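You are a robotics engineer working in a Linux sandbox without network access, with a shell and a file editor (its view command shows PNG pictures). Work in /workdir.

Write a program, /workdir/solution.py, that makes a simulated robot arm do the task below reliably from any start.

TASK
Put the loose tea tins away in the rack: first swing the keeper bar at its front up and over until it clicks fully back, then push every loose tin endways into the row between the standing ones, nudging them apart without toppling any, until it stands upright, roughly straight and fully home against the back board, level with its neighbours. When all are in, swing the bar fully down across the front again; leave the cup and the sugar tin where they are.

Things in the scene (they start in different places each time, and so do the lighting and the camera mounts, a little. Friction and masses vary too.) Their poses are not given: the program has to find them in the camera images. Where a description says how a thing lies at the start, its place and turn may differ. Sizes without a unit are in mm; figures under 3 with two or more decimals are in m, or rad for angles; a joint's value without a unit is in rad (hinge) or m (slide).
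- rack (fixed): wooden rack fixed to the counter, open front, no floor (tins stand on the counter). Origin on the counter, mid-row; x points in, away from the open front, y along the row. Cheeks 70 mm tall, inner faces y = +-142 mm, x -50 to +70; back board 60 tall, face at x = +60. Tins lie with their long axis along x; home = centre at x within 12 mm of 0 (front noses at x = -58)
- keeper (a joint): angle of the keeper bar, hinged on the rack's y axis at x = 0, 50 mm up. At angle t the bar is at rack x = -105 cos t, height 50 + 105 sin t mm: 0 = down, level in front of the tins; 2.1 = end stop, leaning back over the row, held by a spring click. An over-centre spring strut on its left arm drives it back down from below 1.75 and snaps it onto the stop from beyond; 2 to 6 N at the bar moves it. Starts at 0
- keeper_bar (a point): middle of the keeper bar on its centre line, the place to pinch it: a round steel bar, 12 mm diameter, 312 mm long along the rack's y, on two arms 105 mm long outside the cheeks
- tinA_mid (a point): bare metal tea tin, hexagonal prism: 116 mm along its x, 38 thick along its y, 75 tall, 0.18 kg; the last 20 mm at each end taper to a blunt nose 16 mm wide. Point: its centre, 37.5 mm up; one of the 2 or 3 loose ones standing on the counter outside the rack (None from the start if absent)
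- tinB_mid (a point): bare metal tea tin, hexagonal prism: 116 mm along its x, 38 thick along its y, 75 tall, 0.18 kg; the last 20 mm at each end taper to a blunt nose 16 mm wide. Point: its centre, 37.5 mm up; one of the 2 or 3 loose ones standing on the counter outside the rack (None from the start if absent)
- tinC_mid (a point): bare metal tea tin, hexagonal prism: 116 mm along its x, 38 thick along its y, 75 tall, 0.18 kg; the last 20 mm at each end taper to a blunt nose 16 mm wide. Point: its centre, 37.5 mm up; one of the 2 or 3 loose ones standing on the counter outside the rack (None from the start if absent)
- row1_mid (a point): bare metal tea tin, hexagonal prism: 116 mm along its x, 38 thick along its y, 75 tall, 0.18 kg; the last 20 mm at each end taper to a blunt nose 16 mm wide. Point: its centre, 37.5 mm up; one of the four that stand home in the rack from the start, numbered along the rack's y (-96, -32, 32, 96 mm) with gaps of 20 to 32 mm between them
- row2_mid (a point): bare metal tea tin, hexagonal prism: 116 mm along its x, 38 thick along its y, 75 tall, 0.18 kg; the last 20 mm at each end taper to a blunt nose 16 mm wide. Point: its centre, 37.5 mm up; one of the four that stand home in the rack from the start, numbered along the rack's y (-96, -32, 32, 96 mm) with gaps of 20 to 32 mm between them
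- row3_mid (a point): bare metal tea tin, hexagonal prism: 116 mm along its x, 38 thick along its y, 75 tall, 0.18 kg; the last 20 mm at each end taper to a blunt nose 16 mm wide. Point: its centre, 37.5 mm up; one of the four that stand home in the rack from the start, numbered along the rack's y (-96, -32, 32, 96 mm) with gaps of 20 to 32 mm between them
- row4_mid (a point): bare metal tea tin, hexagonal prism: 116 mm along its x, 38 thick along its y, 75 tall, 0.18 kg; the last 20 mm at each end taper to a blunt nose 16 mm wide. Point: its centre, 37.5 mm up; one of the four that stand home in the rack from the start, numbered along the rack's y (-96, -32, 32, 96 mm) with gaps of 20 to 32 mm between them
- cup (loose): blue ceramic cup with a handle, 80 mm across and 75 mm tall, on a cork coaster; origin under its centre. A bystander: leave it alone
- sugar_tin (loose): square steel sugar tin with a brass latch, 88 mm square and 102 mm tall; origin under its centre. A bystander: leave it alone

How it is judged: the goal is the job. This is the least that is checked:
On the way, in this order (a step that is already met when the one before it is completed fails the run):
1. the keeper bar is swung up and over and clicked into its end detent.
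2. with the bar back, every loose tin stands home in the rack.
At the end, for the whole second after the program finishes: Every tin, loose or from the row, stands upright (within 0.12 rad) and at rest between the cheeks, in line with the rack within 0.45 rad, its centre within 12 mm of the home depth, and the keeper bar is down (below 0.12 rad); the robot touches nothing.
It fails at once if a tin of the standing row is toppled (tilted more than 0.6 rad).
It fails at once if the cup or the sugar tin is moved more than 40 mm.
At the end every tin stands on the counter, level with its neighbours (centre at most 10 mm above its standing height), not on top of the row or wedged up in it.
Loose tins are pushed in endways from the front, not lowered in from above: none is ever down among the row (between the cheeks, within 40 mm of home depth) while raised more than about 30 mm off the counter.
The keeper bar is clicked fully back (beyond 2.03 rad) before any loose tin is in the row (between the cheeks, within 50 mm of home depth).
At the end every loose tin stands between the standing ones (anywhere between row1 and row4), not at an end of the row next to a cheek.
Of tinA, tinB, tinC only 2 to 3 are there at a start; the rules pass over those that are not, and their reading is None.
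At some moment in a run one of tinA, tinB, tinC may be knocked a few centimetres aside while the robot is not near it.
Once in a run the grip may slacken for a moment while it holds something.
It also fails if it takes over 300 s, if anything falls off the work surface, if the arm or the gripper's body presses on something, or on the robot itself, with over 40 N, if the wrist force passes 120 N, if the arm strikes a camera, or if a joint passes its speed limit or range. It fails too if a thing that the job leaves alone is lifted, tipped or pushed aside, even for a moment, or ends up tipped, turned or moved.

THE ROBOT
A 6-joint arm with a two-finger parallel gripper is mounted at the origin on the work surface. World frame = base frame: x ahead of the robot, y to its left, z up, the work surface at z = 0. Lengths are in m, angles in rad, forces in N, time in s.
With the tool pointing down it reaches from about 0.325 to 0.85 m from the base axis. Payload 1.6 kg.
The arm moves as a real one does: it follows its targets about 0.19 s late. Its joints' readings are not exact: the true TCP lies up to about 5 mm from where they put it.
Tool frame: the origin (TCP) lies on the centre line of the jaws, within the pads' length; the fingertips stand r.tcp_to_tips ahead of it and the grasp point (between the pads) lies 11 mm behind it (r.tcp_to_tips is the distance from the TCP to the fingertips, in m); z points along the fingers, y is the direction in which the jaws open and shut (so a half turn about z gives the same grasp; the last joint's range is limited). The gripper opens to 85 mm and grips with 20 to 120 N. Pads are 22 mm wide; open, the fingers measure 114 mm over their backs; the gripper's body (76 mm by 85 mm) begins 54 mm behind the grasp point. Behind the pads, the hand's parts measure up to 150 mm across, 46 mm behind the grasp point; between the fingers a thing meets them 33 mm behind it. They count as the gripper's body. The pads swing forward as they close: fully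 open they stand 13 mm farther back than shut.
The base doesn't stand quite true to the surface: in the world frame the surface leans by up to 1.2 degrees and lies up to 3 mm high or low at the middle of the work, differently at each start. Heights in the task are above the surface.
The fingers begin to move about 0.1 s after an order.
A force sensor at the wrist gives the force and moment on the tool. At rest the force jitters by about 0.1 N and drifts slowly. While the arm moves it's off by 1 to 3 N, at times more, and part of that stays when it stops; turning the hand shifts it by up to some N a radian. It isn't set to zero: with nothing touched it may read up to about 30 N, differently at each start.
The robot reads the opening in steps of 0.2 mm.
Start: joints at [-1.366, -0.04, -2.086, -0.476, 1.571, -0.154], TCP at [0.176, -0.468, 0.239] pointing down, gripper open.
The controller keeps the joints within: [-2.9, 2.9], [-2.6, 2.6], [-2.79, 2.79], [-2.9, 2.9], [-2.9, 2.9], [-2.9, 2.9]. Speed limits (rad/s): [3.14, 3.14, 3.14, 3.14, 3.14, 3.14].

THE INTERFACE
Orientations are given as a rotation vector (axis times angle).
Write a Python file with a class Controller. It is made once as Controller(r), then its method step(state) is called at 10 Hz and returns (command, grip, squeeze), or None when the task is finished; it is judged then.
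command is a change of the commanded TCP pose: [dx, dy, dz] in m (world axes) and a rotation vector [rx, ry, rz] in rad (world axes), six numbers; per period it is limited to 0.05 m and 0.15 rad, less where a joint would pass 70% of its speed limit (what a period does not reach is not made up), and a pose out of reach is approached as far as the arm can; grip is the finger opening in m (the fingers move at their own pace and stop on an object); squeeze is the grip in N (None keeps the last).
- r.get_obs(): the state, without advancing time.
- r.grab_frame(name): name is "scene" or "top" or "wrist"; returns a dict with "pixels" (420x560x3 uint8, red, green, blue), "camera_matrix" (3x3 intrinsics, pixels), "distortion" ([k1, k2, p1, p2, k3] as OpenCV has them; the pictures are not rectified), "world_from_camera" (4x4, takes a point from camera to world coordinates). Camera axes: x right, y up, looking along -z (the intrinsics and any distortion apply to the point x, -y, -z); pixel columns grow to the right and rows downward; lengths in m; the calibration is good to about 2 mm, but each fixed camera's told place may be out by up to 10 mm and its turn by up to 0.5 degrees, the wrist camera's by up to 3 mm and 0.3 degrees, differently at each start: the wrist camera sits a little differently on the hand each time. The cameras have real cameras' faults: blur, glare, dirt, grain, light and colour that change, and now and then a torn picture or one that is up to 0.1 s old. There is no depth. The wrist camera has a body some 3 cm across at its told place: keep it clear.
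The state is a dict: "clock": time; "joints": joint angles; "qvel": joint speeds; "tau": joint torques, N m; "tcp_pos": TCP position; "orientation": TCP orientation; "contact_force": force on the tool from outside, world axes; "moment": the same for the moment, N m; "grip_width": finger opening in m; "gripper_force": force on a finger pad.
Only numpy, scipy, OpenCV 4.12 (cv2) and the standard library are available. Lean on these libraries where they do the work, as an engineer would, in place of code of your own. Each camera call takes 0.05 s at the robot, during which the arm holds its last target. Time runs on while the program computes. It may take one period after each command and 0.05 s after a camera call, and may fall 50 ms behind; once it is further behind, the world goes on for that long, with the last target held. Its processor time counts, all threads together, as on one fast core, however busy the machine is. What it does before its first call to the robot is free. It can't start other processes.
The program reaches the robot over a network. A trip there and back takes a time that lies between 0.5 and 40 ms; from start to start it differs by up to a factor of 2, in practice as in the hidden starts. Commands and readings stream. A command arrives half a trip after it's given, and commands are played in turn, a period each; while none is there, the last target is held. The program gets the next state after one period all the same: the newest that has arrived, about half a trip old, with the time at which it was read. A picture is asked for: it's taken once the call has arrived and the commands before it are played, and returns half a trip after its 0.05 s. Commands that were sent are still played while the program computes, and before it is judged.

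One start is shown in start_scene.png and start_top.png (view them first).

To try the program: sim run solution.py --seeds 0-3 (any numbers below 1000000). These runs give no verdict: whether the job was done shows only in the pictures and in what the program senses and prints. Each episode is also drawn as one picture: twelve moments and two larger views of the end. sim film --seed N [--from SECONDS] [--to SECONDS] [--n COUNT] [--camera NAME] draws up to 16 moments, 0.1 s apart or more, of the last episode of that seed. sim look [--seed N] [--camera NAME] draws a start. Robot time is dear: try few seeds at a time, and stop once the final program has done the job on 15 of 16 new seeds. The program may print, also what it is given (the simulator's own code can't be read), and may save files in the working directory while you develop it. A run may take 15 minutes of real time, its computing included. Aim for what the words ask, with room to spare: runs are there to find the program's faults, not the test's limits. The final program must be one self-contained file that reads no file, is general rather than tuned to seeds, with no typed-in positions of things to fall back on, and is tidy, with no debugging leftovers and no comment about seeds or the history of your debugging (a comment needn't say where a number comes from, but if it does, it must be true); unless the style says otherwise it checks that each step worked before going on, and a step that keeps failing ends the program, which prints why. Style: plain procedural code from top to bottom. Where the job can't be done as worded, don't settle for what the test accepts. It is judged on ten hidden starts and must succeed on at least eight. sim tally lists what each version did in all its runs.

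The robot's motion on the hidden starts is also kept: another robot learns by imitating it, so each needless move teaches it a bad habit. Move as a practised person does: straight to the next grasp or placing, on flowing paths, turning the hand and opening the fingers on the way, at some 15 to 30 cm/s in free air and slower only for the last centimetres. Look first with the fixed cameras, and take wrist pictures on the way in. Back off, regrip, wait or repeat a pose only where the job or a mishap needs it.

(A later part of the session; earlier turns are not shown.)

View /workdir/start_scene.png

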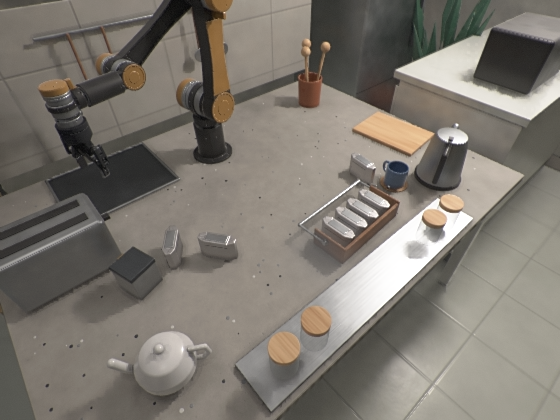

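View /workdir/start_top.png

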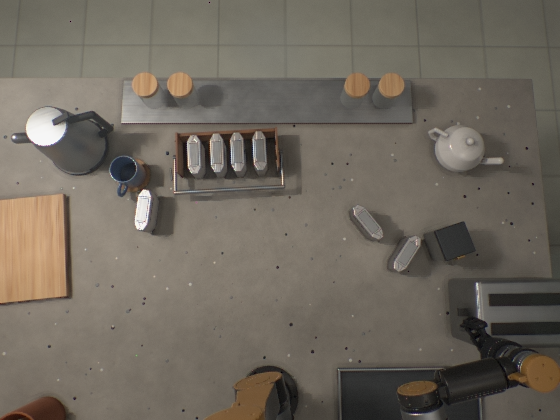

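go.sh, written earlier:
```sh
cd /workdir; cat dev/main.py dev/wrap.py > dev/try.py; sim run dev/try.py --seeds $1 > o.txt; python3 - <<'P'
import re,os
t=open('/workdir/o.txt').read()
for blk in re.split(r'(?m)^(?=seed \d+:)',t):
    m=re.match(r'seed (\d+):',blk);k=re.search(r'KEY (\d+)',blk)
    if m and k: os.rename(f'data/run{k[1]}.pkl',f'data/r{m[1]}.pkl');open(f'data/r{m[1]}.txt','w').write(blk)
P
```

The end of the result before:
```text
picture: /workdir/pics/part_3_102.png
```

```bash
cd /workdir/dev; cat c.py wrap.py; python3 - <<'P'
from c import *
import numpy as np
log,fr,w=run('102')
for st,q,g,n in log:
    if 18.5<st['clock']<26.2: print('%.2f'%st['clock'],np.round(q*[1e3,1e3,1e3,1],1),np.round(st['tcp_pos']*1e3,1),'r %.0f'%(np.hypot(*q[:2])*1e3),np.round(st['joints'],2),np.round(abs(st['qvel']).max(),2),n[-25:])
P
```

```text
import pickle,cv2,numpy as np
np.set_printoptions(precision=4,suppress=True,linewidth=160)
def load(s): return pickle.load(open(f'/workdir/data/s{s}.pkl','rb'))
def project(f,P):
    T=f['world_from_camera'];Q=(np.asarray(P,float).reshape(-1,3)-T[:3,3])@T[:3,:3]*[1,-1,-1]
    x,y=Q[:,0]/Q[:,2],Q[:,1]/Q[:,2];k1,k2,p1,p2,k3=f['distortion'];r=x*x+y*y;g=1+r*(k1+r*(k2+r*k3));K=f['camera_matrix']
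    return np.stack([K[0,0]*(x*g+2*p1*x*y+p2*(r+2*x*x))+K[0,2],K[1,1]*(y*g+p1*(r+2*y*y)+2*p2*x*y)+K[1,2]],1)
def ortho(f,z,res=.002,X=(.9,.15),Y=(.6,-.65)):
    xs=np.arange(X[0],X[1],-res);ys=np.arange(Y[0],Y[1],-res)
    G=np.stack(np.broadcast_arrays(xs[:,None],ys[None],z),-1)
    m=project(f,G).reshape(len(xs),len(ys),2).astype('f4')
    return cv2.remap(f['pixels'],m,None,cv2.INTER_CUBIC)

def run(s):
    f=open(f'/workdir/data/r{s}.pkl','rb');log=[];fr=[]
    while True:
        try: a,b,w=pickle.load(f)
        except Exception: return log,fr,w
        log.append(a);fr+=b

import pickle as _pk, traceback as _tb
np.set_printoptions(precision=4,suppress=True,linewidth=160)
_C=Controller
_print=print
_now=[0]
def print(*a): _print('%.1f'%_now[0],*a)
class _R:
    def __init__(s,r): s.r=r;s.fr=[];s.tcp_to_tips=r.tcp_to_tips
    def grab_frame(s,n):
        f=s.r.grab_frame(n);s.fr.append((_now[0],n,f));return f
class Controller(_C):
    def __init__(s,r): s.R=_R(r);super().__init__(s.R);s.log=[]
    def step(s,st):
        _now[0]=st['clock']
        try: c=super().step(st)
        except Exception: _print(_tb.format_exc());c=None
        g=s.job;names=[]
        while g is not None and getattr(g,'gi_frame',None): names.append(g.gi_code.co_name);g=g.gi_yieldfrom
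        if not s.log:
            k=int(s.R.fr[0][2]['world_from_camera'][0,3]*1e6);_print('KEY',k);s.log=[1];s.f=open('/workdir/data/run%d.pkl'%k,'wb')
        _pk.dump(((st,s.arm.pose.copy(),s.arm.grip,'/'.join(names[1:-1])),s.R.fr,getattr(s.arm,'world',None)),s.f);s.f.flush();s.R.fr=[]
        return c
18.54 [427.1 110.9  97.2  -0.1] [432.7 108.6  50.5] r 441 [ 0.07  0.35 -2.47 -1.24  1.57  0.14] 0.38 level_row/push_home/steer
18.64 [427.8 110.9 117.2  -0.1] [429.2 109.   61.3] r 442 [ 0.08  0.3  -2.47 -1.2   1.57  0.14] 0.59 level_row/push_home/steer
18.74 [428.5 110.8 137.1  -0.1] [426.9 109.5  76.3] r 443 [ 0.08  0.23 -2.47 -1.13  1.57  0.14] 0.78 level_row/push_home/steer
18.84 [429.  110.8 152.8  -0.1] [427.1 109.5  94.7] r 443 [ 0.08  0.16 -2.46 -1.05  1.57  0.14] 0.86 level_row/push_home/steer
18.94 [429.6 103.9 164.5  -0. ] [427.7 109.6 114. ] r 442 [ 0.08  0.09 -2.44 -0.96  1.57  0.14] 0.86 tch/come_down/glide/steer
19.12 [430.1  90.2 172.1  -0. ] [428.8 109.7 143.8] r 439 [ 0.08  0.   -2.4  -0.83  1.57  0.14] 0.44 tch/come_down/glide/steer
19.23 [430.5  69.9 175.2   0. ] [428.2 107.9 152.6] r 436 [ 0.07 -0.03 -2.39 -0.79  1.57  0.13] 0.41 tch/come_down/glide/steer
19.32 [431.   44.  174.3   0.1] [428.6 101.1 161.9] r 433 [ 0.06 -0.06 -2.38 -0.75  1.57  0.1 ] 0.39 tch/come_down/glide/steer
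19.43 [431.4  18.1 173.3   0.1] [429.3  88.1 169. ] r 432 [ 0.03 -0.08 -2.37 -0.72  1.57  0.05] 0.66 tch/come_down/glide/steer
19.52 [431.8  -7.8 172.4   0.2] [430.8  68.9 173.3] r 432 [-0.02 -0.1  -2.37 -0.71  1.57 -0.03] 0.9 tch/come_down/glide/steer
19.62 [432.3 -33.7 171.4   0.2] [432.   45.5 174.8] r 434 [-0.07 -0.11 -2.38 -0.7   1.57 -0.13] 1.01 tch/come_down/glide/steer
19.73 [432.7 -59.6 170.5   0.3] [432.3  20.5 174.2] r 437 [-0.13 -0.11 -2.38 -0.7   1.57 -0.24] 1.06 tch/come_down/glide/steer
19.82 [433.1 -85.6 169.5   0.3] [432.5  -5.1 173.7] r 442 [-0.19 -0.11 -2.38 -0.7   1.57 -0.34] 1.07 tch/come_down/glide/steer
19.93 [ 433.6 -111.5  168.6    0.4] [432.  -30.6 172.1] r 448 [-0.25 -0.11 -2.38 -0.71  1.57 -0.45] 1.06 tch/come_down/glide/steer
20.02 [ 434.  -137.4  167.6    0.4] [432.1 -56.3 170.8] r 455 [-0.31 -0.09 -2.38 -0.71  1.57 -0.56] 1.05 tch/come_down/glide/steer
20.12 [ 434.4 -161.6  166.8    0.4] [432.5 -82.1 169.9] r 463 [-0.36 -0.08 -2.37 -0.72  1.57 -0.66] 1.03 tch/come_down/glide/steer
20.23 [ 434.7 -180.2  166.1    0.5] [ 433.  -107.9  169. ] r 471 [-0.42 -0.06 -2.35 -0.72  1.57 -0.76] 1.0 tch/come_down/glide/steer
20.32 [ 434.9 -191.6  162.3    0.5] [ 433.4 -133.2  168.2] r 475 [-0.47 -0.04 -2.33 -0.73  1.57 -0.86] 0.94 way/fetch/come_down/steer
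20.43 [ 435.  -195.8  155.6    0.5] [ 433.4 -156.9  167.3] r 477 [-0.51 -0.01 -2.32 -0.73  1.57 -0.95] 0.78 way/fetch/come_down/steer
20.52 [ 435.2 -196.2  147.6    0.5] [ 433.  -176.   165.8] r 477 [-0.55  0.01 -2.3  -0.74  1.57 -1.02] 0.55 way/fetch/come_down/steer
20.71 [ 435.4 -196.6  139.6    0.5] [ 432.9 -193.1  158.7] r 478 [-0.58  0.05 -2.29 -0.77  1.57 -1.08] 0.15 way/fetch/come_down/steer
20.81 [ 435.5 -196.8  125.6    0.5] [ 434.3 -196.2  155.4] r 478 [-0.59  0.06 -2.29 -0.78  1.57 -1.09] 0.22 _away/fetch/descend/steer
20.99 [ 435.7 -197.1  111.7    0.5] [ 435.1 -197.3  144.4] r 478 [-0.59  0.09 -2.3  -0.82  1.57 -1.09] 0.2 _away/fetch/descend/steer
21.09 [ 435.8 -197.3   97.7    0.5] [ 436.3 -196.3  137.8] r 478 [-0.59  0.11 -2.31 -0.85  1.58 -1.09] 0.36 _away/fetch/descend/steer
21.19 [ 436.  -197.6   83.7    0.5] [ 436.3 -196.6  126.7] r 479 [-0.59  0.14 -2.32 -0.89  1.57 -1.09] 0.47 _away/fetch/descend/steer
21.29 [ 436.1 -197.8   69.7    0.5] [ 436.5 -196.9  113.7] r 479 [-0.59  0.18 -2.33 -0.94  1.57 -1.09] 0.52 _away/fetch/descend/steer
21.39 [ 436.2 -198.1   55.7    0.5] [ 436.6 -197.1  100.1] r 479 [-0.59  0.22 -2.34 -1.    1.57 -1.09] 0.54 _away/fetch/descend/steer
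21.49 [ 436.4 -198.3   43.2    0.5] [ 436.7 -197.4   86.2] r 479 [-0.59  0.27 -2.35 -1.05  1.57 -1.09] 0.55 _away/fetch/descend/steer
21.59 [ 436.4 -198.4   36.6    0.5] [ 436.9 -197.6   72.2] r 479 [-0.59  0.32 -2.36 -1.11  1.57 -1.09] 0.54 _away/fetch/descend/steer
21.69 [ 436.4 -198.4   36.6    0.5] [ 436.9 -197.8   58.7] r 479 [-0.59  0.37 -2.36 -1.16  1.57 -1.09] 0.48 put_tins_away/fetch/wait
21.79 [ 436.4 -198.4   36.6    0.5] [ 436.8 -197.9   47.5] r 479 [-0.59  0.41 -2.36 -1.2   1.57 -1.09] 0.33 ins_away/fetch/pinch/wait
22.07 [ 434.1 -198.2   38.4    0.5] [ 437.1 -198.6   38.7] r 477 [-0.59  0.44 -2.37 -1.24  1.58 -1.09] 0.04 put_tins_away/carry_in
22.17 [ 426.7 -197.5   42.8    0.5] [ 437.3 -198.8   38.8] r 470 [-0.59  0.44 -2.37 -1.24  1.57 -1.09] 0.0 put_tins_away/carry_in
22.27 [ 413.1 -194.5   45.4    0.5] [ 436.9 -198.9   38.8] r 457 [-0.59  0.44 -2.37 -1.24  1.57 -1.09] 0.04 put_tins_away/carry_in
22.37 [ 395.5 -186.8   46.2    0.5] [ 432.1 -198.1   39. ] r 437 [-0.59  0.43 -2.38 -1.24  1.57 -1.09] 0.17 put_tins_away/carry_in
22.47 [ 378.  -173.5   46.9    0.4] [ 423.4 -197.3   41.5] r 416 [-0.6   0.41 -2.4  -1.24  1.57 -1.09] 0.31 put_tins_away/carry_in
22.57 [ 363.6 -156.6   47.6    0.4] [ 410.9 -193.8   44. ] r 396 [-0.61  0.38 -2.44 -1.25  1.57 -1.09] 0.46 put_tins_away/carry_in
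22.67 [ 352.2 -138.    48.3    0.3] [ 394.9 -186.9   45.3] r 378 [-0.62  0.35 -2.49 -1.27  1.57 -1.08] 0.57 put_tins_away/carry_in
22.77 [ 343.3 -118.3   48.9    0.3] [ 378.9 -175.    46.2] r 363 [-0.62  0.32 -2.55 -1.3   1.57 -1.04] 0.59 put_tins_away/carry_in
22.87 [336.3 -98.   49.5   0.2] [ 364.9 -159.4   47. ] r 350 [-0.6   0.29 -2.61 -1.33  1.57 -0.99] 0.61 put_tins_away/carry_in
22.97 [331.  -77.2  49.1   0.2] [ 353.4 -141.5   47.8] r 340 [-0.58  0.27 -2.66 -1.36  1.57 -0.92] 0.74 put_tins_away/carry_in
23.07 [327.3 -55.9  48.6   0.1] [ 344.2 -122.2   48.4] r 332 [-0.55  0.24 -2.71 -1.38  1.57 -0.83] 0.85 put_tins_away/carry_in
23.17 [325.1 -34.4  48.1   0.1] [ 337.1 -101.8   48.8] r 327 [-0.51  0.23 -2.74 -1.4   1.57 -0.74] 0.94 put_tins_away/carry_in
23.27 [324.5 -12.4  47.6   0. ] [333.3 -80.9  48.8] r 325 [-0.46  0.21 -2.77 -1.41  1.57 -0.64] 1.02 put_tins_away/carry_in
23.37 [326.2   9.1  47.2  -0. ] [333.  -60.7  49.3] r 326 [-0.41  0.2  -2.78 -1.41  1.57 -0.53] 1.08 put_tins_away/carry_in
23.47 [330.2  26.   46.8  -0. ] [334.4 -39.9  49.8] r 331 [-0.35  0.2  -2.79 -1.41  1.57 -0.42] 1.11 put_tins_away/carry_in
23.57 [336.5  36.8  46.6  -0.1] [335.7 -18.6  49.7] r 339 [-0.28  0.2  -2.79 -1.41  1.57 -0.31] 1.06 put_tins_away/carry_in
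23.67 [345.4  41.9  46.4  -0.1] [337.2   2.1  49.4] r 348 [-0.22  0.2  -2.79 -1.41  1.57 -0.21] 0.79 put_tins_away/carry_in
23.77 [354.4  42.8  46.1  -0.1] [340.9  18.2  49.2] r 357 [-0.17  0.2  -2.77 -1.4   1.57 -0.14] 0.61 put_tins_away/carry_in
23.87 [361.   42.5  45.9  -0.1] [346.9  29.4  49. ] r 364 [-0.14  0.21 -2.75 -1.39  1.57 -0.09] 0.36 put_tins_away/carry_in
23.97 [366.9  42.1  45.6  -0.1] [354.7  35.6  48.8] r 369 [-0.12  0.23 -2.73 -1.38  1.57 -0.06] 0.26 put_tins_away/carry_in
24.07 [372.7  41.3  45.4  -0.1] [363.   38.5  48.6] r 375 [-0.11  0.24 -2.7  -1.37  1.57 -0.05] 0.23 put_tins_away/carry_in
24.17 [378.5  40.3  45.1  -0.1] [370.2  39.4  48.3] r 381 [-0.1   0.25 -2.68 -1.36  1.57 -0.04] 0.19 put_tins_away/carry_in
24.27 [384.2  39.1  44.8  -0.1] [376.5  39.5  48. ] r 386 [-0.1   0.26 -2.66 -1.35  1.57 -0.04] 0.18 put_tins_away/carry_in
24.37 [389.9  37.7  44.5  -0.1] [382.6  39.   47.7] r 392 [-0.1   0.27 -2.65 -1.34  1.57 -0.04] 0.17 put_tins_away/carry_in
24.47 [395.6  36.2  44.2  -0.1] [388.5  38.4  47.5] r 397 [-0.1   0.28 -2.63 -1.33  1.57 -0.04] 0.17 put_tins_away/carry_in
24.57 [401.3  34.9  43.9  -0.1] [394.2  37.5  47.2] r 403 [-0.1   0.29 -2.61 -1.32  1.57 -0.04] 0.17 put_tins_away/carry_in
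24.67 [407.1  33.7  43.7  -0.1] [400.   36.2  46.9] r 408 [-0.1   0.3  -2.6  -1.32  1.57 -0.04] 0.16 put_tins_away/carry_in
24.77 [412.9  32.9  43.5  -0.1] [405.6  33.8  46.6] r 414 [-0.1   0.31 -2.58 -1.31  1.57 -0.04] 0.17 put_tins_away/carry_in
24.87 [418.8  32.3  43.4  -0.1] [411.6  33.1  46.4] r 420 [-0.11  0.31 -2.56 -1.3   1.57 -0.05] 0.17 put_tins_away/carry_in
24.97 [424.6  31.8  43.4  -0.1] [417.4  31.9  46.2] r 426 [-0.11  0.32 -2.55 -1.29  1.57 -0.05] 0.17 put_tins_away/carry_in
25.07 [427.5  31.7  43.4  -0.1] [422.6  31.9  45.6] r 429 [-0.11  0.33 -2.53 -1.28  1.57 -0.05] 0.15 put_tins_away/carry_in
25.17 [427.5  31.7  43.4  -0.1] [427.   32.6  44.5] r 429 [-0.11  0.34 -2.51 -1.27  1.58 -0.05] 0.15 t_tins_away/carry_in/wait
25.27 [427.5  31.7  43.4  -0.1] [431.   33.3  43.8] r 429 [-0.11  0.35 -2.5  -1.26  1.58 -0.05] 0.11 t_tins_away/carry_in/wait
25.37 [427.5  31.7  43.4  -0.1] [433.4  33.7  43.5] r 429 [-0.1   0.35 -2.49 -1.26  1.58 -0.05] 0.05 away/carry_in/let_go/wait
25.60 [419.1  32.2  43.6  -0.1] [438.5  28.8  46. ] r 420 [-0.11  0.35 -2.48 -1.26  1.57 -0.05] 0.02 row/push_home/glide/steer
25.70 [405.1  33.   43.8  -0.1] [438.5  29.9  46. ] r 406 [-0.11  0.35 -2.48 -1.26  1.57 -0.05] 0.02 row/push_home/glide/steer
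25.80 [391.2  33.8  44.   -0.1] [436.6  29.9  45.7] r 393 [-0.11  0.35 -2.49 -1.26  1.57 -0.05] 0.15 row/push_home/glide/steer
25.90 [379.3  34.5  44.2  -0.1] [428.4  30.3  45.6] r 381 [-0.11  0.34 -2.51 -1.28  1.57 -0.05] 0.31 row/push_home/glide/steer
26.00 [373.6  34.8  44.3  -0.1] [416.8  31.   45.8] r 375 [-0.11  0.32 -2.55 -1.29  1.57 -0.05] 0.37 level_row/push_home/steer
26.10 [373.6  34.8  44.3  -0.1] [404.4  31.7  46. ] r 375 [-0.11  0.31 -2.58 -1.31  1.57 -0.05] 0.35 level_row/push_home/steer
```

```bash
cd /workdir/dev; cat t7.py; python3 - <<'P'
from c import *
import numpy as np
from scipy.optimize import least_squares
D=[]
for s in '0 1 2 3 5 7 8 9 12 14 15 21 34 54 102 105'.split():
    log,fr,w=run(s)
    a=np.array([np.r_[st['tcp_pos'],st['joints'],q] for st,q,g,n in log])
    print(s,'minr %.3f'%np.hypot(a[:,0],a[:,1]).min(),'q3 %.2f'%a[:,5].min(),'q6',a[:,8].min().round(2),a[:,8].max().round(2),'end off',((a[-1,:3]-a[-1,9:12])*1e3).round(1))
    D.append(a[10:])
D=np.vstack(D);r=np.hypot(D[:,0],D[:,1])
d=np.median(r*np.sin(np.arctan2(D[:,1],D[:,0])-D[:,3]));print('d',d)
rho=np.sqrt(r*r-d*d)
f=lambda p:(rho-p[0])**2+(D[:,2]-p[1])**2-p[2]-p[3]*np.cos(D[:,5])-p[4]*np.sin(D[:,5])
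p=least_squares(f,[0,0,.3,.3,0]).x;print(p,np.abs(f(p)).max())
for z in (.02,.035,.05,.08,.115,.175,.23):
    print(z,np.hypot(d,p[0]+np.sqrt(p[2]+p[3]*np.cos(-2.79)+p[4]*np.sin(-2.79)-(z-p[1])**2)))
P
```

```text
import main
from main import *
from c import load,ortho
main.print=lambda *a:None
ims=[]
for s in range(60):
    d=load(s);arm=SimpleNamespace(robot=SimpleNamespace(grab_frame=lambda n:d[n]))
    w=survey(arm);arm.grip_z=.05;arm.pose=hand_at_bar(w.rack,2.1);top=picture(arm,'top')
    im=ortho(d['top'],.075,.003,(.8,.2),(.55,-.6)).copy()
    px=lambda P:np.int32(np.c_[(.55-P[:,1])/.003,(.8-P[:,0])/.003].round())
    for P in (w.cup,w.sugar): cv2.polylines(im,[px(P)],True,(255,255,0))
    k=0;info=['%.2f'%min(likeness(top,t)) for t in w.loose]
    while w.loose:
        i,p=choose_tin(arm,w);del w.loose[i]
        g,pl,e,f=plan_slot(w,p,len(w.loose));h=hand_over(p,-GRIP_BACK,GRIP_Z);end=line_up(arm,w,e)
        path=rounded(way_to_row(w,h,end));col=[(255,0,0),(0,255,0),(0,128,255)][k];k+=1
        info.append('room %.0f%s'%(1e3*grasp_room(h,*obstacle_maps(w,w.loose)[:2]),' HIGH'*int(path[:,2].max()>.1)))
        cv2.polylines(im,[px(path)],False,col,1);cv2.circle(im,px(p[None])[0].tolist(),3,col,-1)
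        add_to_row(w,g,pl,f);w.row[pl][0]=0;arm.pose=end
    cv2.putText(im,str(s),(5,190),0,.6,(255,0,0),2);print(s,len(w.row)-4,*[i for i in info if 'HIGH' in i or i.startswith('room') and int(i.split()[1])<15],end=' | ');ims.append(im)
cv2.imwrite('../m2.png',np.vstack([np.hstack(ims[i:i+5]) for i in range(20,60,5)])[:,:,::-1])
0 minr 0.372 q3 -2.69 q6 -0.49 1.75 end off [ -1.   -0.2 -22.4]
1 minr 0.364 q3 -2.66 q6 -0.27 1.56 end off [  0.4  -0.4 -12.9]
2 minr 0.423 q3 -2.54 q6 -1.03 1.56 end off [ 3.9 -0.9  0.4]
3 minr 0.405 q3 -2.59 q6 -0.63 1.28 end off [ 3.7 -0.8  1.2]
5 minr 0.404 q3 -2.59 q6 -0.23 1.53 end off [ -1.1  -0.7 -13.6]
7 minr 0.414 q3 -2.56 q6 -1.67 1.55 end off [ 3.1 -0.2 -0.7]
8 minr 0.365 q3 -2.71 q6 -0.65 1.37 end off [ 5.8 -0.3  0.7]
9 minr 0.354 q3 -2.74 q6 -1.14 1.46 end off [  0.5  -1.2 -14.8]
12 minr 0.342 q3 -2.77 q6 -2.13 1.47 end off [ -1.1  -1.6 -13.4]
14 minr 0.400 q3 -2.60 q6 -0.67 1.45 end off [ 3.6 -1.5  0.5]
15 minr 0.365 q3 -2.71 q6 -0.39 1.52 end off [-1.3  0.4 -2.3]
21 minr 0.386 q3 -2.60 q6 -0.78 1.76 end off [ 5.8 -0.6  0.6]
34 minr 0.449 q3 -2.31 q6 -0.89 1.62 end off [ 4.5 -0.1  0.6]
54 minr 0.411 q3 -2.57 q6 -0.85 1.37 end off [4.4 0.6 0.3]
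102 minr 0.336 q3 -2.79 q6 -1.09 1.72 end off [11.7 -2.3  3.1]
105 minr 0.401 q3 -2.60 q6 -0.4 1.42 end off [ 5.2  0.4 -0.5]
d 0.07628166464379961
[0.2085 0.0319 0.2498 0.2498 0.0019] 0.003963027058218272
0.02 0.337636133746328
0.035 0.3381709839895003
0.05 0.3368855881626927
0.08 0.32850989362417105
0.115 0.3061182908379391
0.175 nan
0.23 nan
<stdin>:16: RuntimeWarning: invalid value encountered in sqrt
```

```bash
cd /workdir/dev; python3 - <<'P'
from c import *
import numpy as np
D=[]
for s in '2 3 7 8 9 12 14 15 21 34 54 102 105'.split():
    log,fr,w=run(s)
    D.append(np.array([np.r_[st['tcp_pos'],st['joints']] for st,q,g,n in log])[20:])
D=np.vstack(D);r=np.hypot(D[:,0],D[:,1]);d=.0763
rho=np.sqrt(r*r-d*d)
F=lambda a,b:np.stack([np.ones_like(a),np.sin(a),np.cos(a),np.sin(a-b),np.cos(a-b)],1)
X=F(D[:,4],D[:,5]);cr=np.linalg.lstsq(X,rho,rcond=None)[0];cz=np.linalg.lstsq(X,D[:,2],rcond=None)[0]
print(cr,cz,np.abs(X@cr-rho).max(),np.abs(X@cz-D[:,2]).max())
a=np.arange(-.6,.4,.07);X=F(a,-2.79+0*a);print(np.c_[X@cz,np.hypot(X@cr,d)])
P
python3 - <<'P'
import sys;sys.path.insert(0,'/workdir/dev')
import main
from main import *
from c import load
main.print=lambda *a:None
out=[]
for s in range(60):
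    d=load(s);arm=SimpleNamespace(robot=SimpleNamespace(grab_frame=lambda n:d[n]))
    w=survey(arm);arm.grip_z=.05
    out.append((min(np.hypot(*line_up(arm,w,y)[:2]) for y in(-.07,0,.07)),min(np.hypot(*t[:2]) for t in w.loose),max(np.hypot(*t[:2]) for t in w.loose),np.hypot(*hand_over(w.rack,-.185,0)[:2])))
out=np.array(out);print(np.sort(out,0)[:8].round(3),np.sort(out,0)[-2:].round(3))
P
```

```text
[ 0.2083  0.3665 -0.0025  0.3425  0.0017] [ 0.0338 -0.0005  0.3652 -0.0008  0.345 ] 0.0059324984633309374 0.005742767567525328
[[0.1346 0.2875]
 [0.1291 0.2942]
 [0.1232 0.3005]
 [0.1168 0.3064]
 [0.11   0.3119]
 [0.1029 0.3169]
 [0.0954 0.3215]
 [0.0876 0.3256]
 [0.0795 0.3292]
 [0.0713 0.3323]
 [0.0628 0.3348]
 [0.0542 0.3368]
 [0.0455 0.3381]
 [0.0367 0.339 ]
 [0.0279 0.3392]]
[[0.378 0.423 0.51  0.355]
 [0.381 0.425 0.525 0.362]
 [0.388 0.431 0.552 0.365]
 [0.389 0.431 0.553 0.367]
 [0.391 0.439 0.586 0.369]
 [0.395 0.444 0.593 0.373]
 [0.395 0.444 0.596 0.373]
 [0.399 0.445 0.6   0.378]] [[0.537 0.654 0.722 0.516]
 [0.538 0.682 0.725 0.52 ]]
```

```bash
cd /workdir/dev; python3 - <<'P'
s=open('main.py').read()
def rep(a,b):
    global s
    assert s.count(a)==1,a
    s=s.replace(a,b)
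rep("MIN_REACH = 0.325\n","")
rep("WRIST_TURN = 2.7                        # largest heading away from the arm's own bearing\n",
"WRIST_TURN = 2.62                       # largest heading away from the hand's bearing from the base\n"
"INNER_REACH = (0.040, 0.070, 0.100, 0.135), (0.342, 0.336, 0.322, 0.291)    # heights, and least radii there\n")
rep("np.hypot(*pose[:2]) > MIN_REACH - 0.03","np.hypot(*pose[:2]) > min(INNER_REACH[1])")
rep('''def at_height(points, z):''','''def within_reach(hands):
    """Hand poses (..., 4), moved outward where the elbow cannot fold far enough for them."""
    stretch = np.interp(hands[..., 2], *INNER_REACH) / np.linalg.norm(hands[..., :2], axis=-1)
    return np.concatenate([hands[..., :2] * np.maximum(stretch, 1)[..., None], hands[..., 2:]], -1)


def twist(hands):
    """How far the wrist is turned in hand poses (..., 4)."""
    return np.abs(hands[..., 3] - np.arctan2(hands[..., 1], hands[..., 0]))


def at_height(points, z):''')
rep("    return np.concatenate([xy, start[2] + (end[2] - start[2]) * way / way[:, -1:], heading], 2)",
    "    return within_reach(np.concatenate([xy, start[2] + (end[2] - start[2]) * way / way[:, -1:], heading], 2))")
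rep("    radius = np.linalg.norm(paths[..., :2], axis=2)\n","")
rep("(radius > min(MIN_REACH, radius[0, 0], radius[0, -1]) - 0.005)","(twist(paths) < WRIST_TURN)")
rep("abs(pose[3] - bearing) > WRIST_TURN:","twist(hand) > WRIST_TURN - 0.05:")
rep("    return hand_for_tin(arm, world, LINE_UP_X + (0 if out is None else world.row[out][0]), entry, 0.006)",
    "    return within_reach(hand_for_tin(arm, world, LINE_UP_X + (0 if out is None else world.row[out][0]), entry, 0.006))")
rep('''    """One period: move the commanded pose to `pose`."""
''','''    """One period: move the commanded pose to `pose`. It is kept within reach, as what is not reached is lost."""
    pose = within_reach(pose)
''')
rep("arm.pose, arm.rotation = np.array(pose), rotation","arm.pose, arm.rotation = pose, rotation")
rep("    while distance_to(arm.pose, goal) > blend:","    while distance_to(arm.pose, within_reach(goal)) > blend:")
rep("    while distance_to(arm.pose, goal) > 0.0003:","    while distance_to(arm.pose, within_reach(goal)) > 0.0003:")
rep("    way = (goal - arm.pose) * METRIC\n","    way = (within_reach(goal) - arm.pose) * METRIC\n")
open('main.py','w').write(s)
P
grep -n MIN_REACH main.py; python3 t7.py
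```

```text
0 3 | 1 2 | 2 3 | 3 2 | 4 2 | 5 2 | 6 2 | 7 3 room 12 | 8 3 | 9 3 | 10 2 | 11 2 | 12 3 | 13 3 | 14 3 | 15 3 room 8 | 16 3 | 17 2 | 18 3 | 19 3 | 20 3 | 21 3 | 22 2 | 23 3 | 24 2 | 25 3 | 26 3 | 27 3 | 28 2 room 12 | 29 2 | 30 3 | 31 2 | 32 2 | 33 2 | 34 3 room 0 | 35 3 | 36 2 | 37 2 | 38 3 | 39 3 room 8 | 40 3 | 41 3 | 42 2 | 43 3 | 44 2 | 45 2 | 46 2 | 47 3 | 48 2 | 49 3 | 50 3 | 51 3 | 52 2 | 53 2 | 54 2 room 0 | 55 3 | 56 2 | 57 2 | 58 3 | 59 3 |
```

```bash
cd /workdir/dev; bash go.sh 102; grep -v option ../o.txt | cut -c1-150; python3 dips.py 102 | cut -c1-120; python3 lg.py 102 0 60 | tail -2; python3 ends.py
```

```text
seed 102: ran (49.08 s, 0.86 s of it while the program computed)
  peaks (forces smoothed over 0.04 s; joint_speed as a share of its limit): {'wrist_N': 34.7, 'joint_speed': 0.36}
  printed:
    KEY 349690
    3.2 row fit [ 0.5102  0.1062 -0.0111 -0.0603] 1.0
    3.5 row fit [ 0.5093  0.1056 -0.0084 -0.0586] 0.8761061946902655
    7.9 swing 2.0757908303917167 give [-0.0017  0.      0.0018] touch -0.0017165248080861172
    8.2 loose 3 hidden set() new set()
    10.5 tin fit [ 0.3893  0.3872 -0.008  -0.0248] 0.7155941724777222 0.8804347826086957
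    10.8 tin fit [ 0.3899  0.3873 -0.0067 -0.0257] 0.7155271768569946 0.8260869565217391
    11.8 KNOCK 0.04344883568455235
    11.8 loose 2 hidden set() new set()
    11.8   row top [-1 -96 0.00] [-0 -33 0.00] [-0 33 -0.00] [0 96 0.01]
    12.0 slot 1 2 0.0001 0.0001
    15.1 loose 2 hidden set() new set()
    18.1 push 0.0023 [-8.4783 -0.3091  3.9717]
    18.9   row wrist [2 -98 -0.02] [3 -45 0.04] [3 -3 -0.01] [2 38 -0.05] [1 97 0.00]
    20.5 tin fit [ 0.4584 -0.1868 -0.0138  0.4937] 0.7586469650268555 1.0
    20.8 tin fit [ 0.4584 -0.186  -0.0134  0.5082] 0.8287389874458313 0.9891304347826086
    21.8 loose 1 hidden set() new set()
    21.8   row top [-0 -96 0.00] [0 -45 0.05] [1 -3 0.00] [0 37 -0.05] [-0 96 0.01]
    22.1 slot 0 1 -0.072 -0.079
    25.4 loose 1 hidden set() new set()
    28.4 push 0.0025 [-7.2469 -0.3368  3.7205]
    29.1   row wrist [4 -118 0.13] [3 -76 0.10] [3 -33 -0.02] [3 9 0.02] [3 45 -0.04] -
    30.9 tin fit [ 0.53   -0.3075 -0.0162  0.3405] 0.7427301406860352 1.0
    31.2 tin fit [ 0.5301 -0.3072 -0.016   0.3491] 0.7713605761528015 1.0
    32.2 loose 0 hidden set() new set()
    32.2   row top [0 -118 0.14] [0 -77 0.09] [1 -34 -0.02] [1 4 -0.04] [-0 42 -0.04] [-0 96 0.01]
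    32.6 slot 2 5 0.07 0.079
    36.9 loose 0 hidden set() new set()
    40.4 push 0.0015 [-7.6056 -0.5066  4.3125]
    41.2   row wrist - - [2 -44 0.00] [2 -3 0.03] [2 36 0.03] [1 76 0.00] [1 119 -0.13]
    42.1   row wrist [1 -122 0.08] [1 -82 0.05] [1 -40 0.02] [1 -1 0.01] [1 37 0.01] [1 77 -0.01] [2 120 -0.14]
    46.6 swing 0.015793424882018757 give [0.0005 0.     0.0009] touch 0.0
    47.7   row top [1 -119 0.12] [0 -79 0.06] [1 -38 0.02] [-2 -0 0.02] [1 38 0.01] [0 76 -0.02] [0 120 -0.12]
    47.7 Done: put away 3 tins.
seed 102 drawn, picture: /workdir/pics/film_95_102.png
1 run
102 {'open_keeper': 38, 'fetch': 2, 'carry': 13, 'push_home': 12, 'close_keeper': 12, 'other': 0} [(6.4, 'ove_keeper/swi
47.57 c -185.0   -0.0  135.0 h-1.57 m -175.4   -0.3  132.3 F  -0.4   0.2   0.6 w 40.1 g 0 close_keeper/wait
47.67 c -185.0   -0.0  135.0 h-1.57 m -181.6   -0.4  134.1 F  -0.3  -0.2   0.1 w 40.1 g 0
```

```bash
cd /workdir/dev; grep -v '#DBG' main.py > ../solution.py; cd ..; awk 'length>120' solution.py; python3 -m pyflakes solution.py 2>/dev/null; sim run solution.py --seeds 106-111 > o.txt; grep -v drawn o.txt; cd dev; python3 ends.py
```

View /workdir/m.png

```text
seed 106: ran (37.13 s, 0.65 s of it while the program computed)
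  peaks (forces smoothed over 0.04 s; joint_speed as a share of its limit): {'wrist_N': 47.91, 'joint_speed': 0.35}
  printed:
    Done: put away 2 tins.
seed 107: ran (36.96 s, 0.66 s of it while the program computed)
  peaks (forces smoothed over 0.04 s; joint_speed as a share of its limit): {'wrist_N': 40.79, 'joint_speed': 0.35}
  printed:
    Done: put away 2 tins.
seed 108: ran (39.78 s, 0.6 s of it while the program computed)
  peaks (forces smoothed over 0.04 s; joint_speed as a share of its limit): {'wrist_N': 48.49, 'joint_speed': 0.38}
  printed:
    Done: put away 2 tins.
seed 109: ran (39.55 s, 0.62 s of it while the program computed)
  peaks (forces smoothed over 0.04 s; joint_speed as a share of its limit): {'wrist_N': 63.54, 'joint_speed': 0.42}
  printed:
    Done: put away 2 tins.
seed 110: ran (36.98 s, 0.48 s of it while the program computed)
  peaks (forces smoothed over 0.04 s; joint_speed as a share of its limit): {'wrist_N': 52.7, 'joint_speed': 0.37}
  printed:
    Done: put away 2 tins.
seed 111: ran (37.25 s, 0.47 s of it while the program computed)
  peaks (forces smoothed over 0.04 s; joint_speed as a share of its limit): {'wrist_N': 29.2, 'joint_speed': 0.38}
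  printed:
    Done: put away 2 tins.
6 run
```

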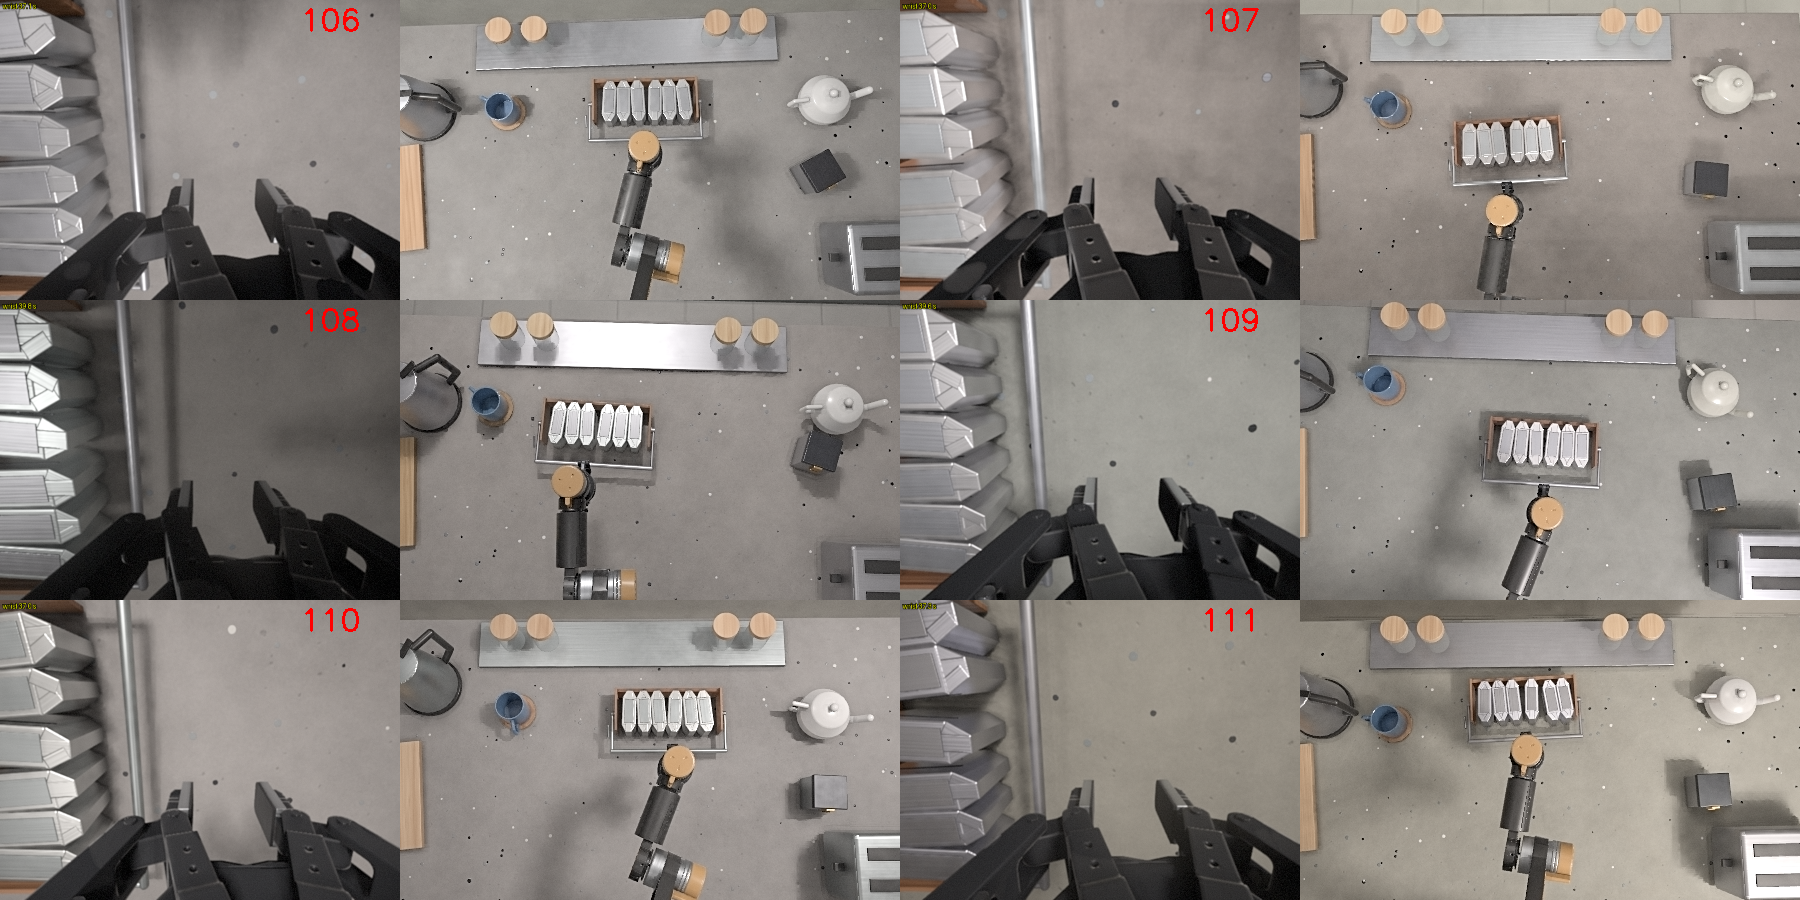

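```bash
cd /workdir; sim run solution.py --seeds 112-116 > o.txt; grep -v drawn o.txt; cd dev; python3 ends.py
```

View /workdir/m.png

```text
seed 112: ran (53.11 s, 0.76 s of it while the program computed)
  peaks (forces smoothed over 0.04 s; joint_speed as a share of its limit): {'wrist_N': 53.68, 'joint_speed': 0.32}
  printed:
    Done: put away 3 tins.
seed 113: ran (37.15 s, 0.63 s of it while the program computed)
  peaks (forces smoothed over 0.04 s; joint_speed as a share of its limit): {'wrist_N': 47.11, 'joint_speed': 0.36}
  printed:
    Done: put away 2 tins.
seed 114: ran (37.42 s, 0.68 s of it while the program computed)
  peaks (forces smoothed over 0.04 s; joint_speed as a share of its limit): {'wrist_N': 39.31, 'joint_speed': 0.35}
  printed:
    Done: put away 2 tins.
seed 115: ran (48.77 s, 0.8 s of it while the program computed)
  peaks (forces smoothed over 0.04 s; joint_speed as a share of its limit): {'wrist_N': 37.29, 'joint_speed': 0.4}
  printed:
    Done: put away 3 tins.
seed 116: ran (39.55 s, 0.48 s of it while the program computed)
  peaks (forces smoothed over 0.04 s; joint_speed as a share of its limit): {'wrist_N': 29.45, 'joint_speed': 0.34}
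  printed:
    Done: put away 2 tins.
5 run
```

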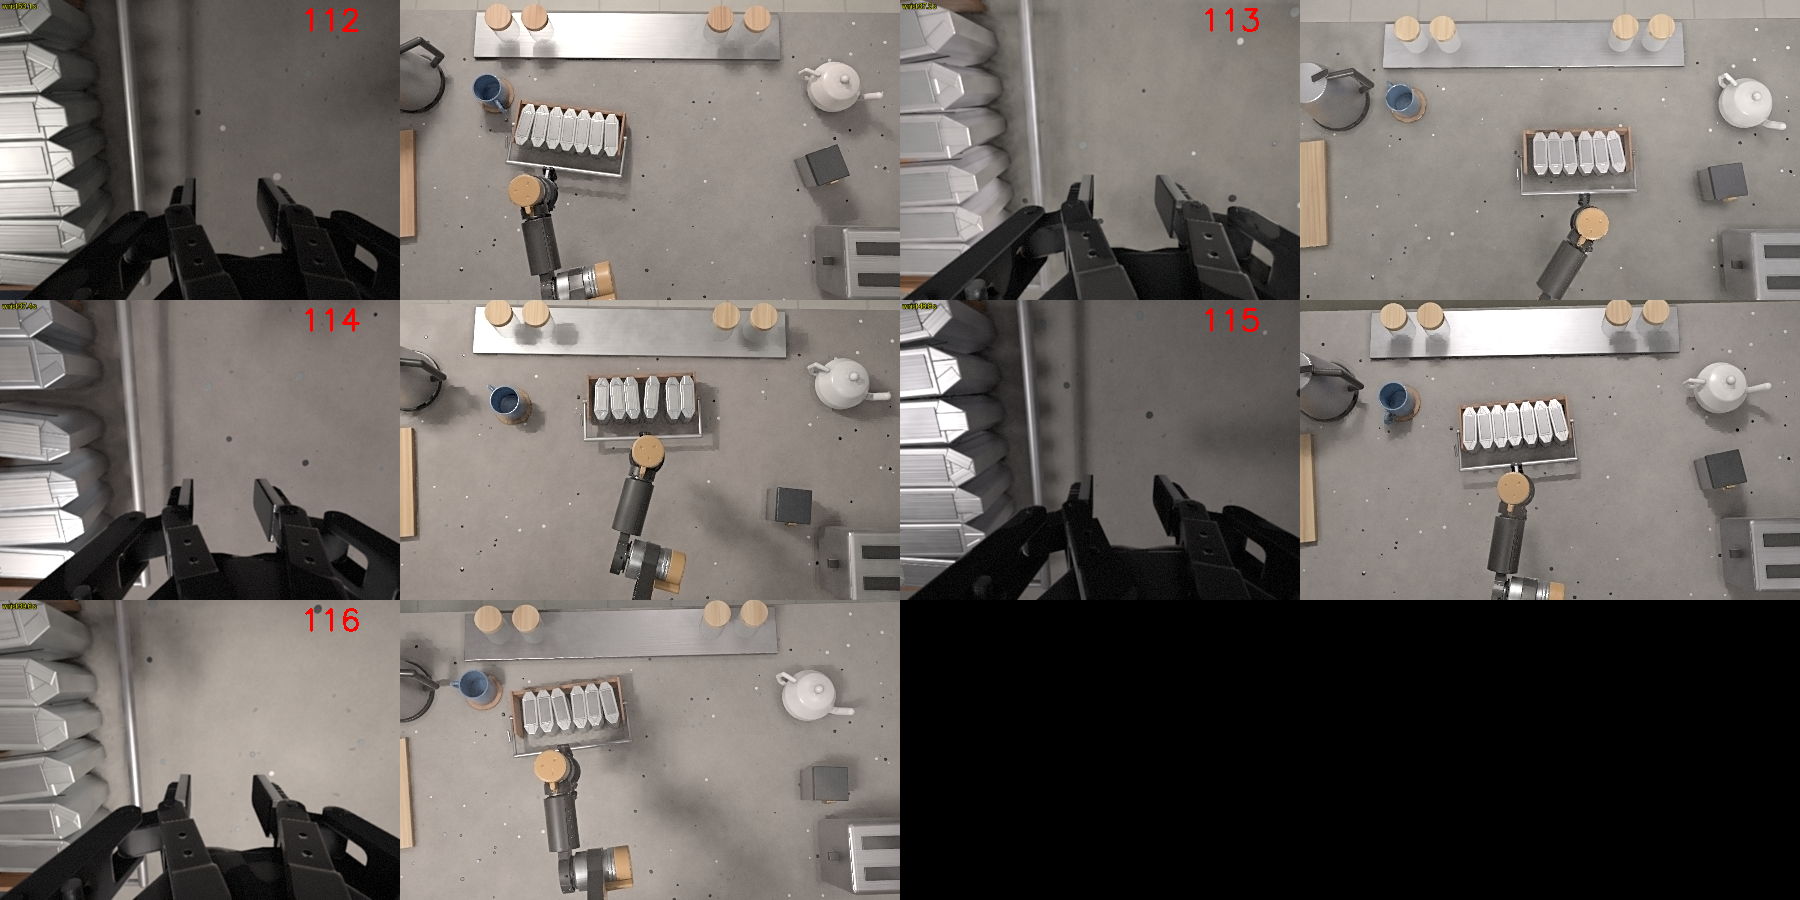

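```bash
cd /workdir; sim run solution.py --seeds 117-121 > o.txt; grep -v drawn o.txt; cd dev; python3 ends.py; cd ..; sim tally | tail -4
```

View /workdir/m.png

```text
seed 117: ran (37.55 s, 0.58 s of it while the program computed)
  peaks (forces smoothed over 0.04 s; joint_speed as a share of its limit): {'wrist_N': 51.18, 'joint_speed': 0.35}
  printed:
    Done: put away 2 tins.
seed 118: ran (52.22 s, 0.76 s of it while the program computed)
  peaks (forces smoothed over 0.04 s; joint_speed as a share of its limit): {'wrist_N': 43.76, 'joint_speed': 0.38}
  printed:
    Done: put away 3 tins.
seed 119: ran (37.51 s, 0.62 s of it while the program computed)
  peaks (forces smoothed over 0.04 s; joint_speed as a share of its limit): {'wrist_N': 47.66, 'joint_speed': 0.4}
  printed:
    Done: put away 2 tins.
seed 120: ran (38.25 s, 0.67 s of it while the program computed)
  peaks (forces smoothed over 0.04 s; joint_speed as a share of its limit): {'wrist_N': 57.36, 'joint_speed': 0.36}
  printed:
    Done: put away 2 tins.
seed 121: ran (49.37 s, 0.73 s of it while the program computed)
  peaks (forces smoothed over 0.04 s; joint_speed as a share of its limit): {'wrist_N': 43.63, 'joint_speed': 0.35}
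  printed:
    Done: put away 3 tins.
5 run
version 13, solution.py: 6 runs, on seeds 100-105; peak wrist force 59 N, highest fall 3 mm, largest shift of a thing to be left alone 0 mm
version 14, dev/try.py: 2 runs, on seeds 102,105; peak wrist force 69 N, highest fall 3 mm, largest shift of a thing to be left alone 0 mm
version 15, dev/try.py: 1 runs, on seeds 102; peak wrist force 35 N, highest fall 1 mm, largest shift of a thing to be left alone 0 mm
version 16, solution.py as it stands: 16 runs, on seeds 106-121; peak wrist force 64 N, highest fall 4 mm, largest shift of a thing to be left alone 0 mm
```

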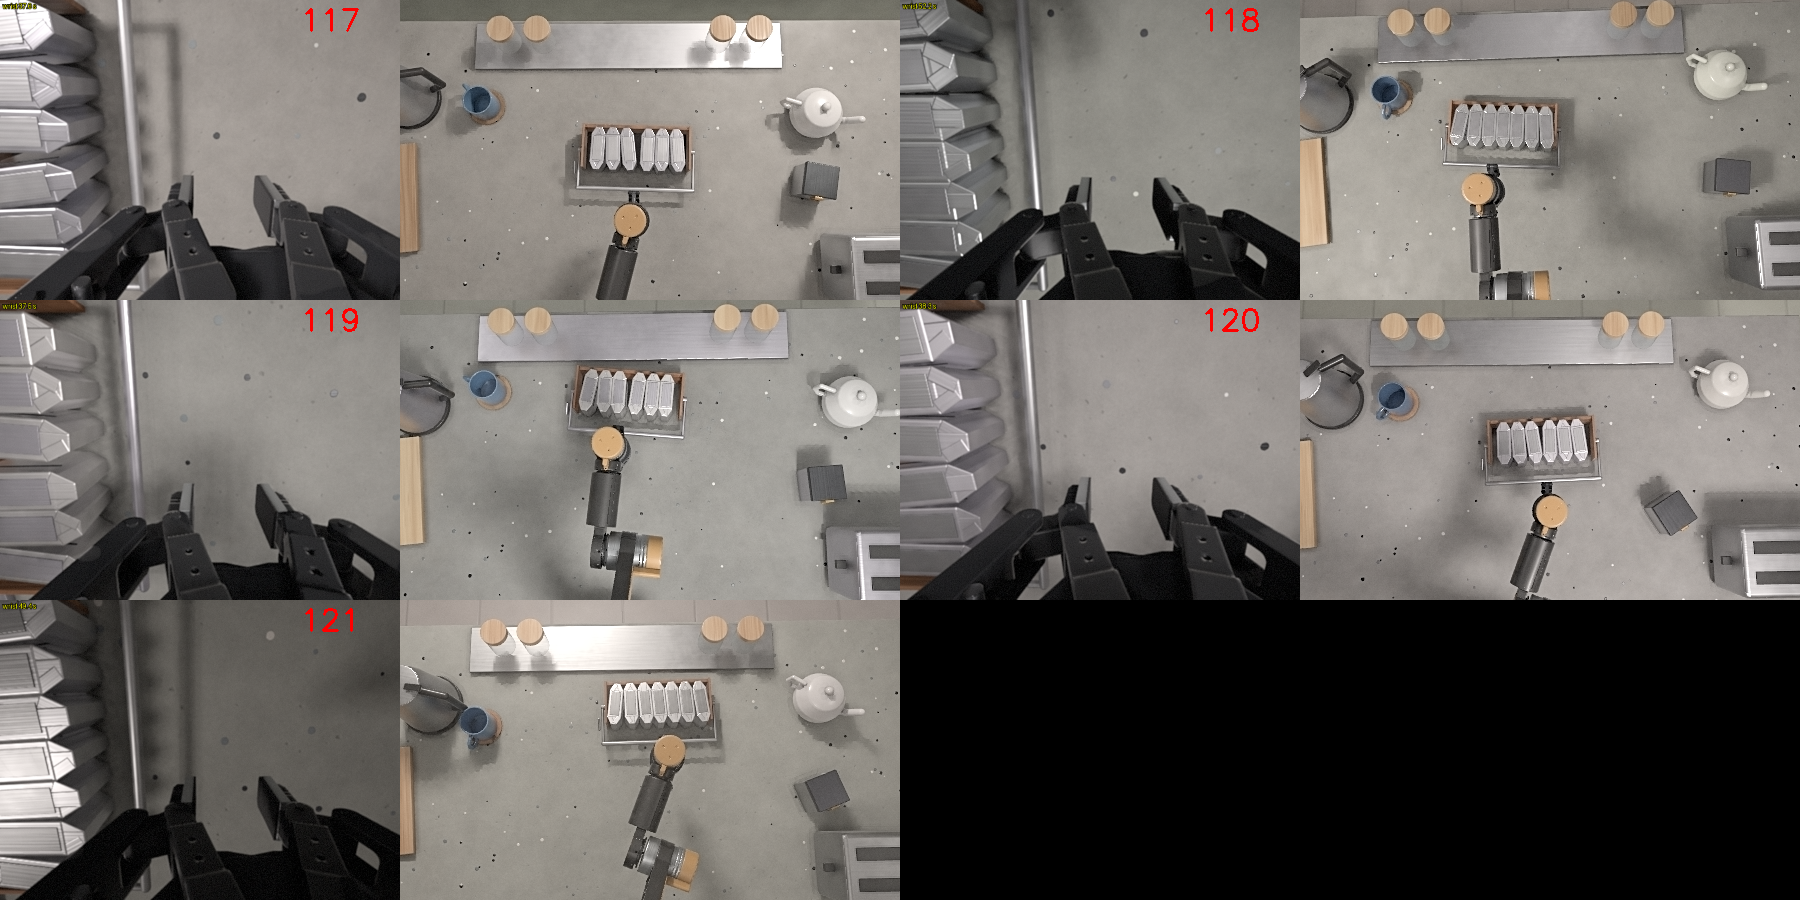

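```bash
cd /workdir; grep -nE 'DBG|seed|open\(' solution.py; grep -n 'print(' solution.py; wc -l solution.py; sim tally | tail -1
```

```text
797:        print("The keeper bar was missed or slipped; taking it again.")
825:        print("No tin stands where one was expected.")
838:    print("The tin could not be gripped.")
858:            print("The tin was blocked." if holding(arm, TIN_WIDTH) else "The tin slipped out of the fingers.")
934:        print("A tin stands out of the row; pushing it home.")
990:        print("A tin has been knocked out of the row; pushing it home.")
1000:    print("Done: put away", len(world.row) - 4, "tins.")
1017:            print("Stopped:", failure)
1018 solution.py
version 16, solution.py as it stands: 16 runs, on seeds 106-121; peak wrist force 64 N, highest fall 4 mm, largest shift of a thing to be left alone 0 mm
```

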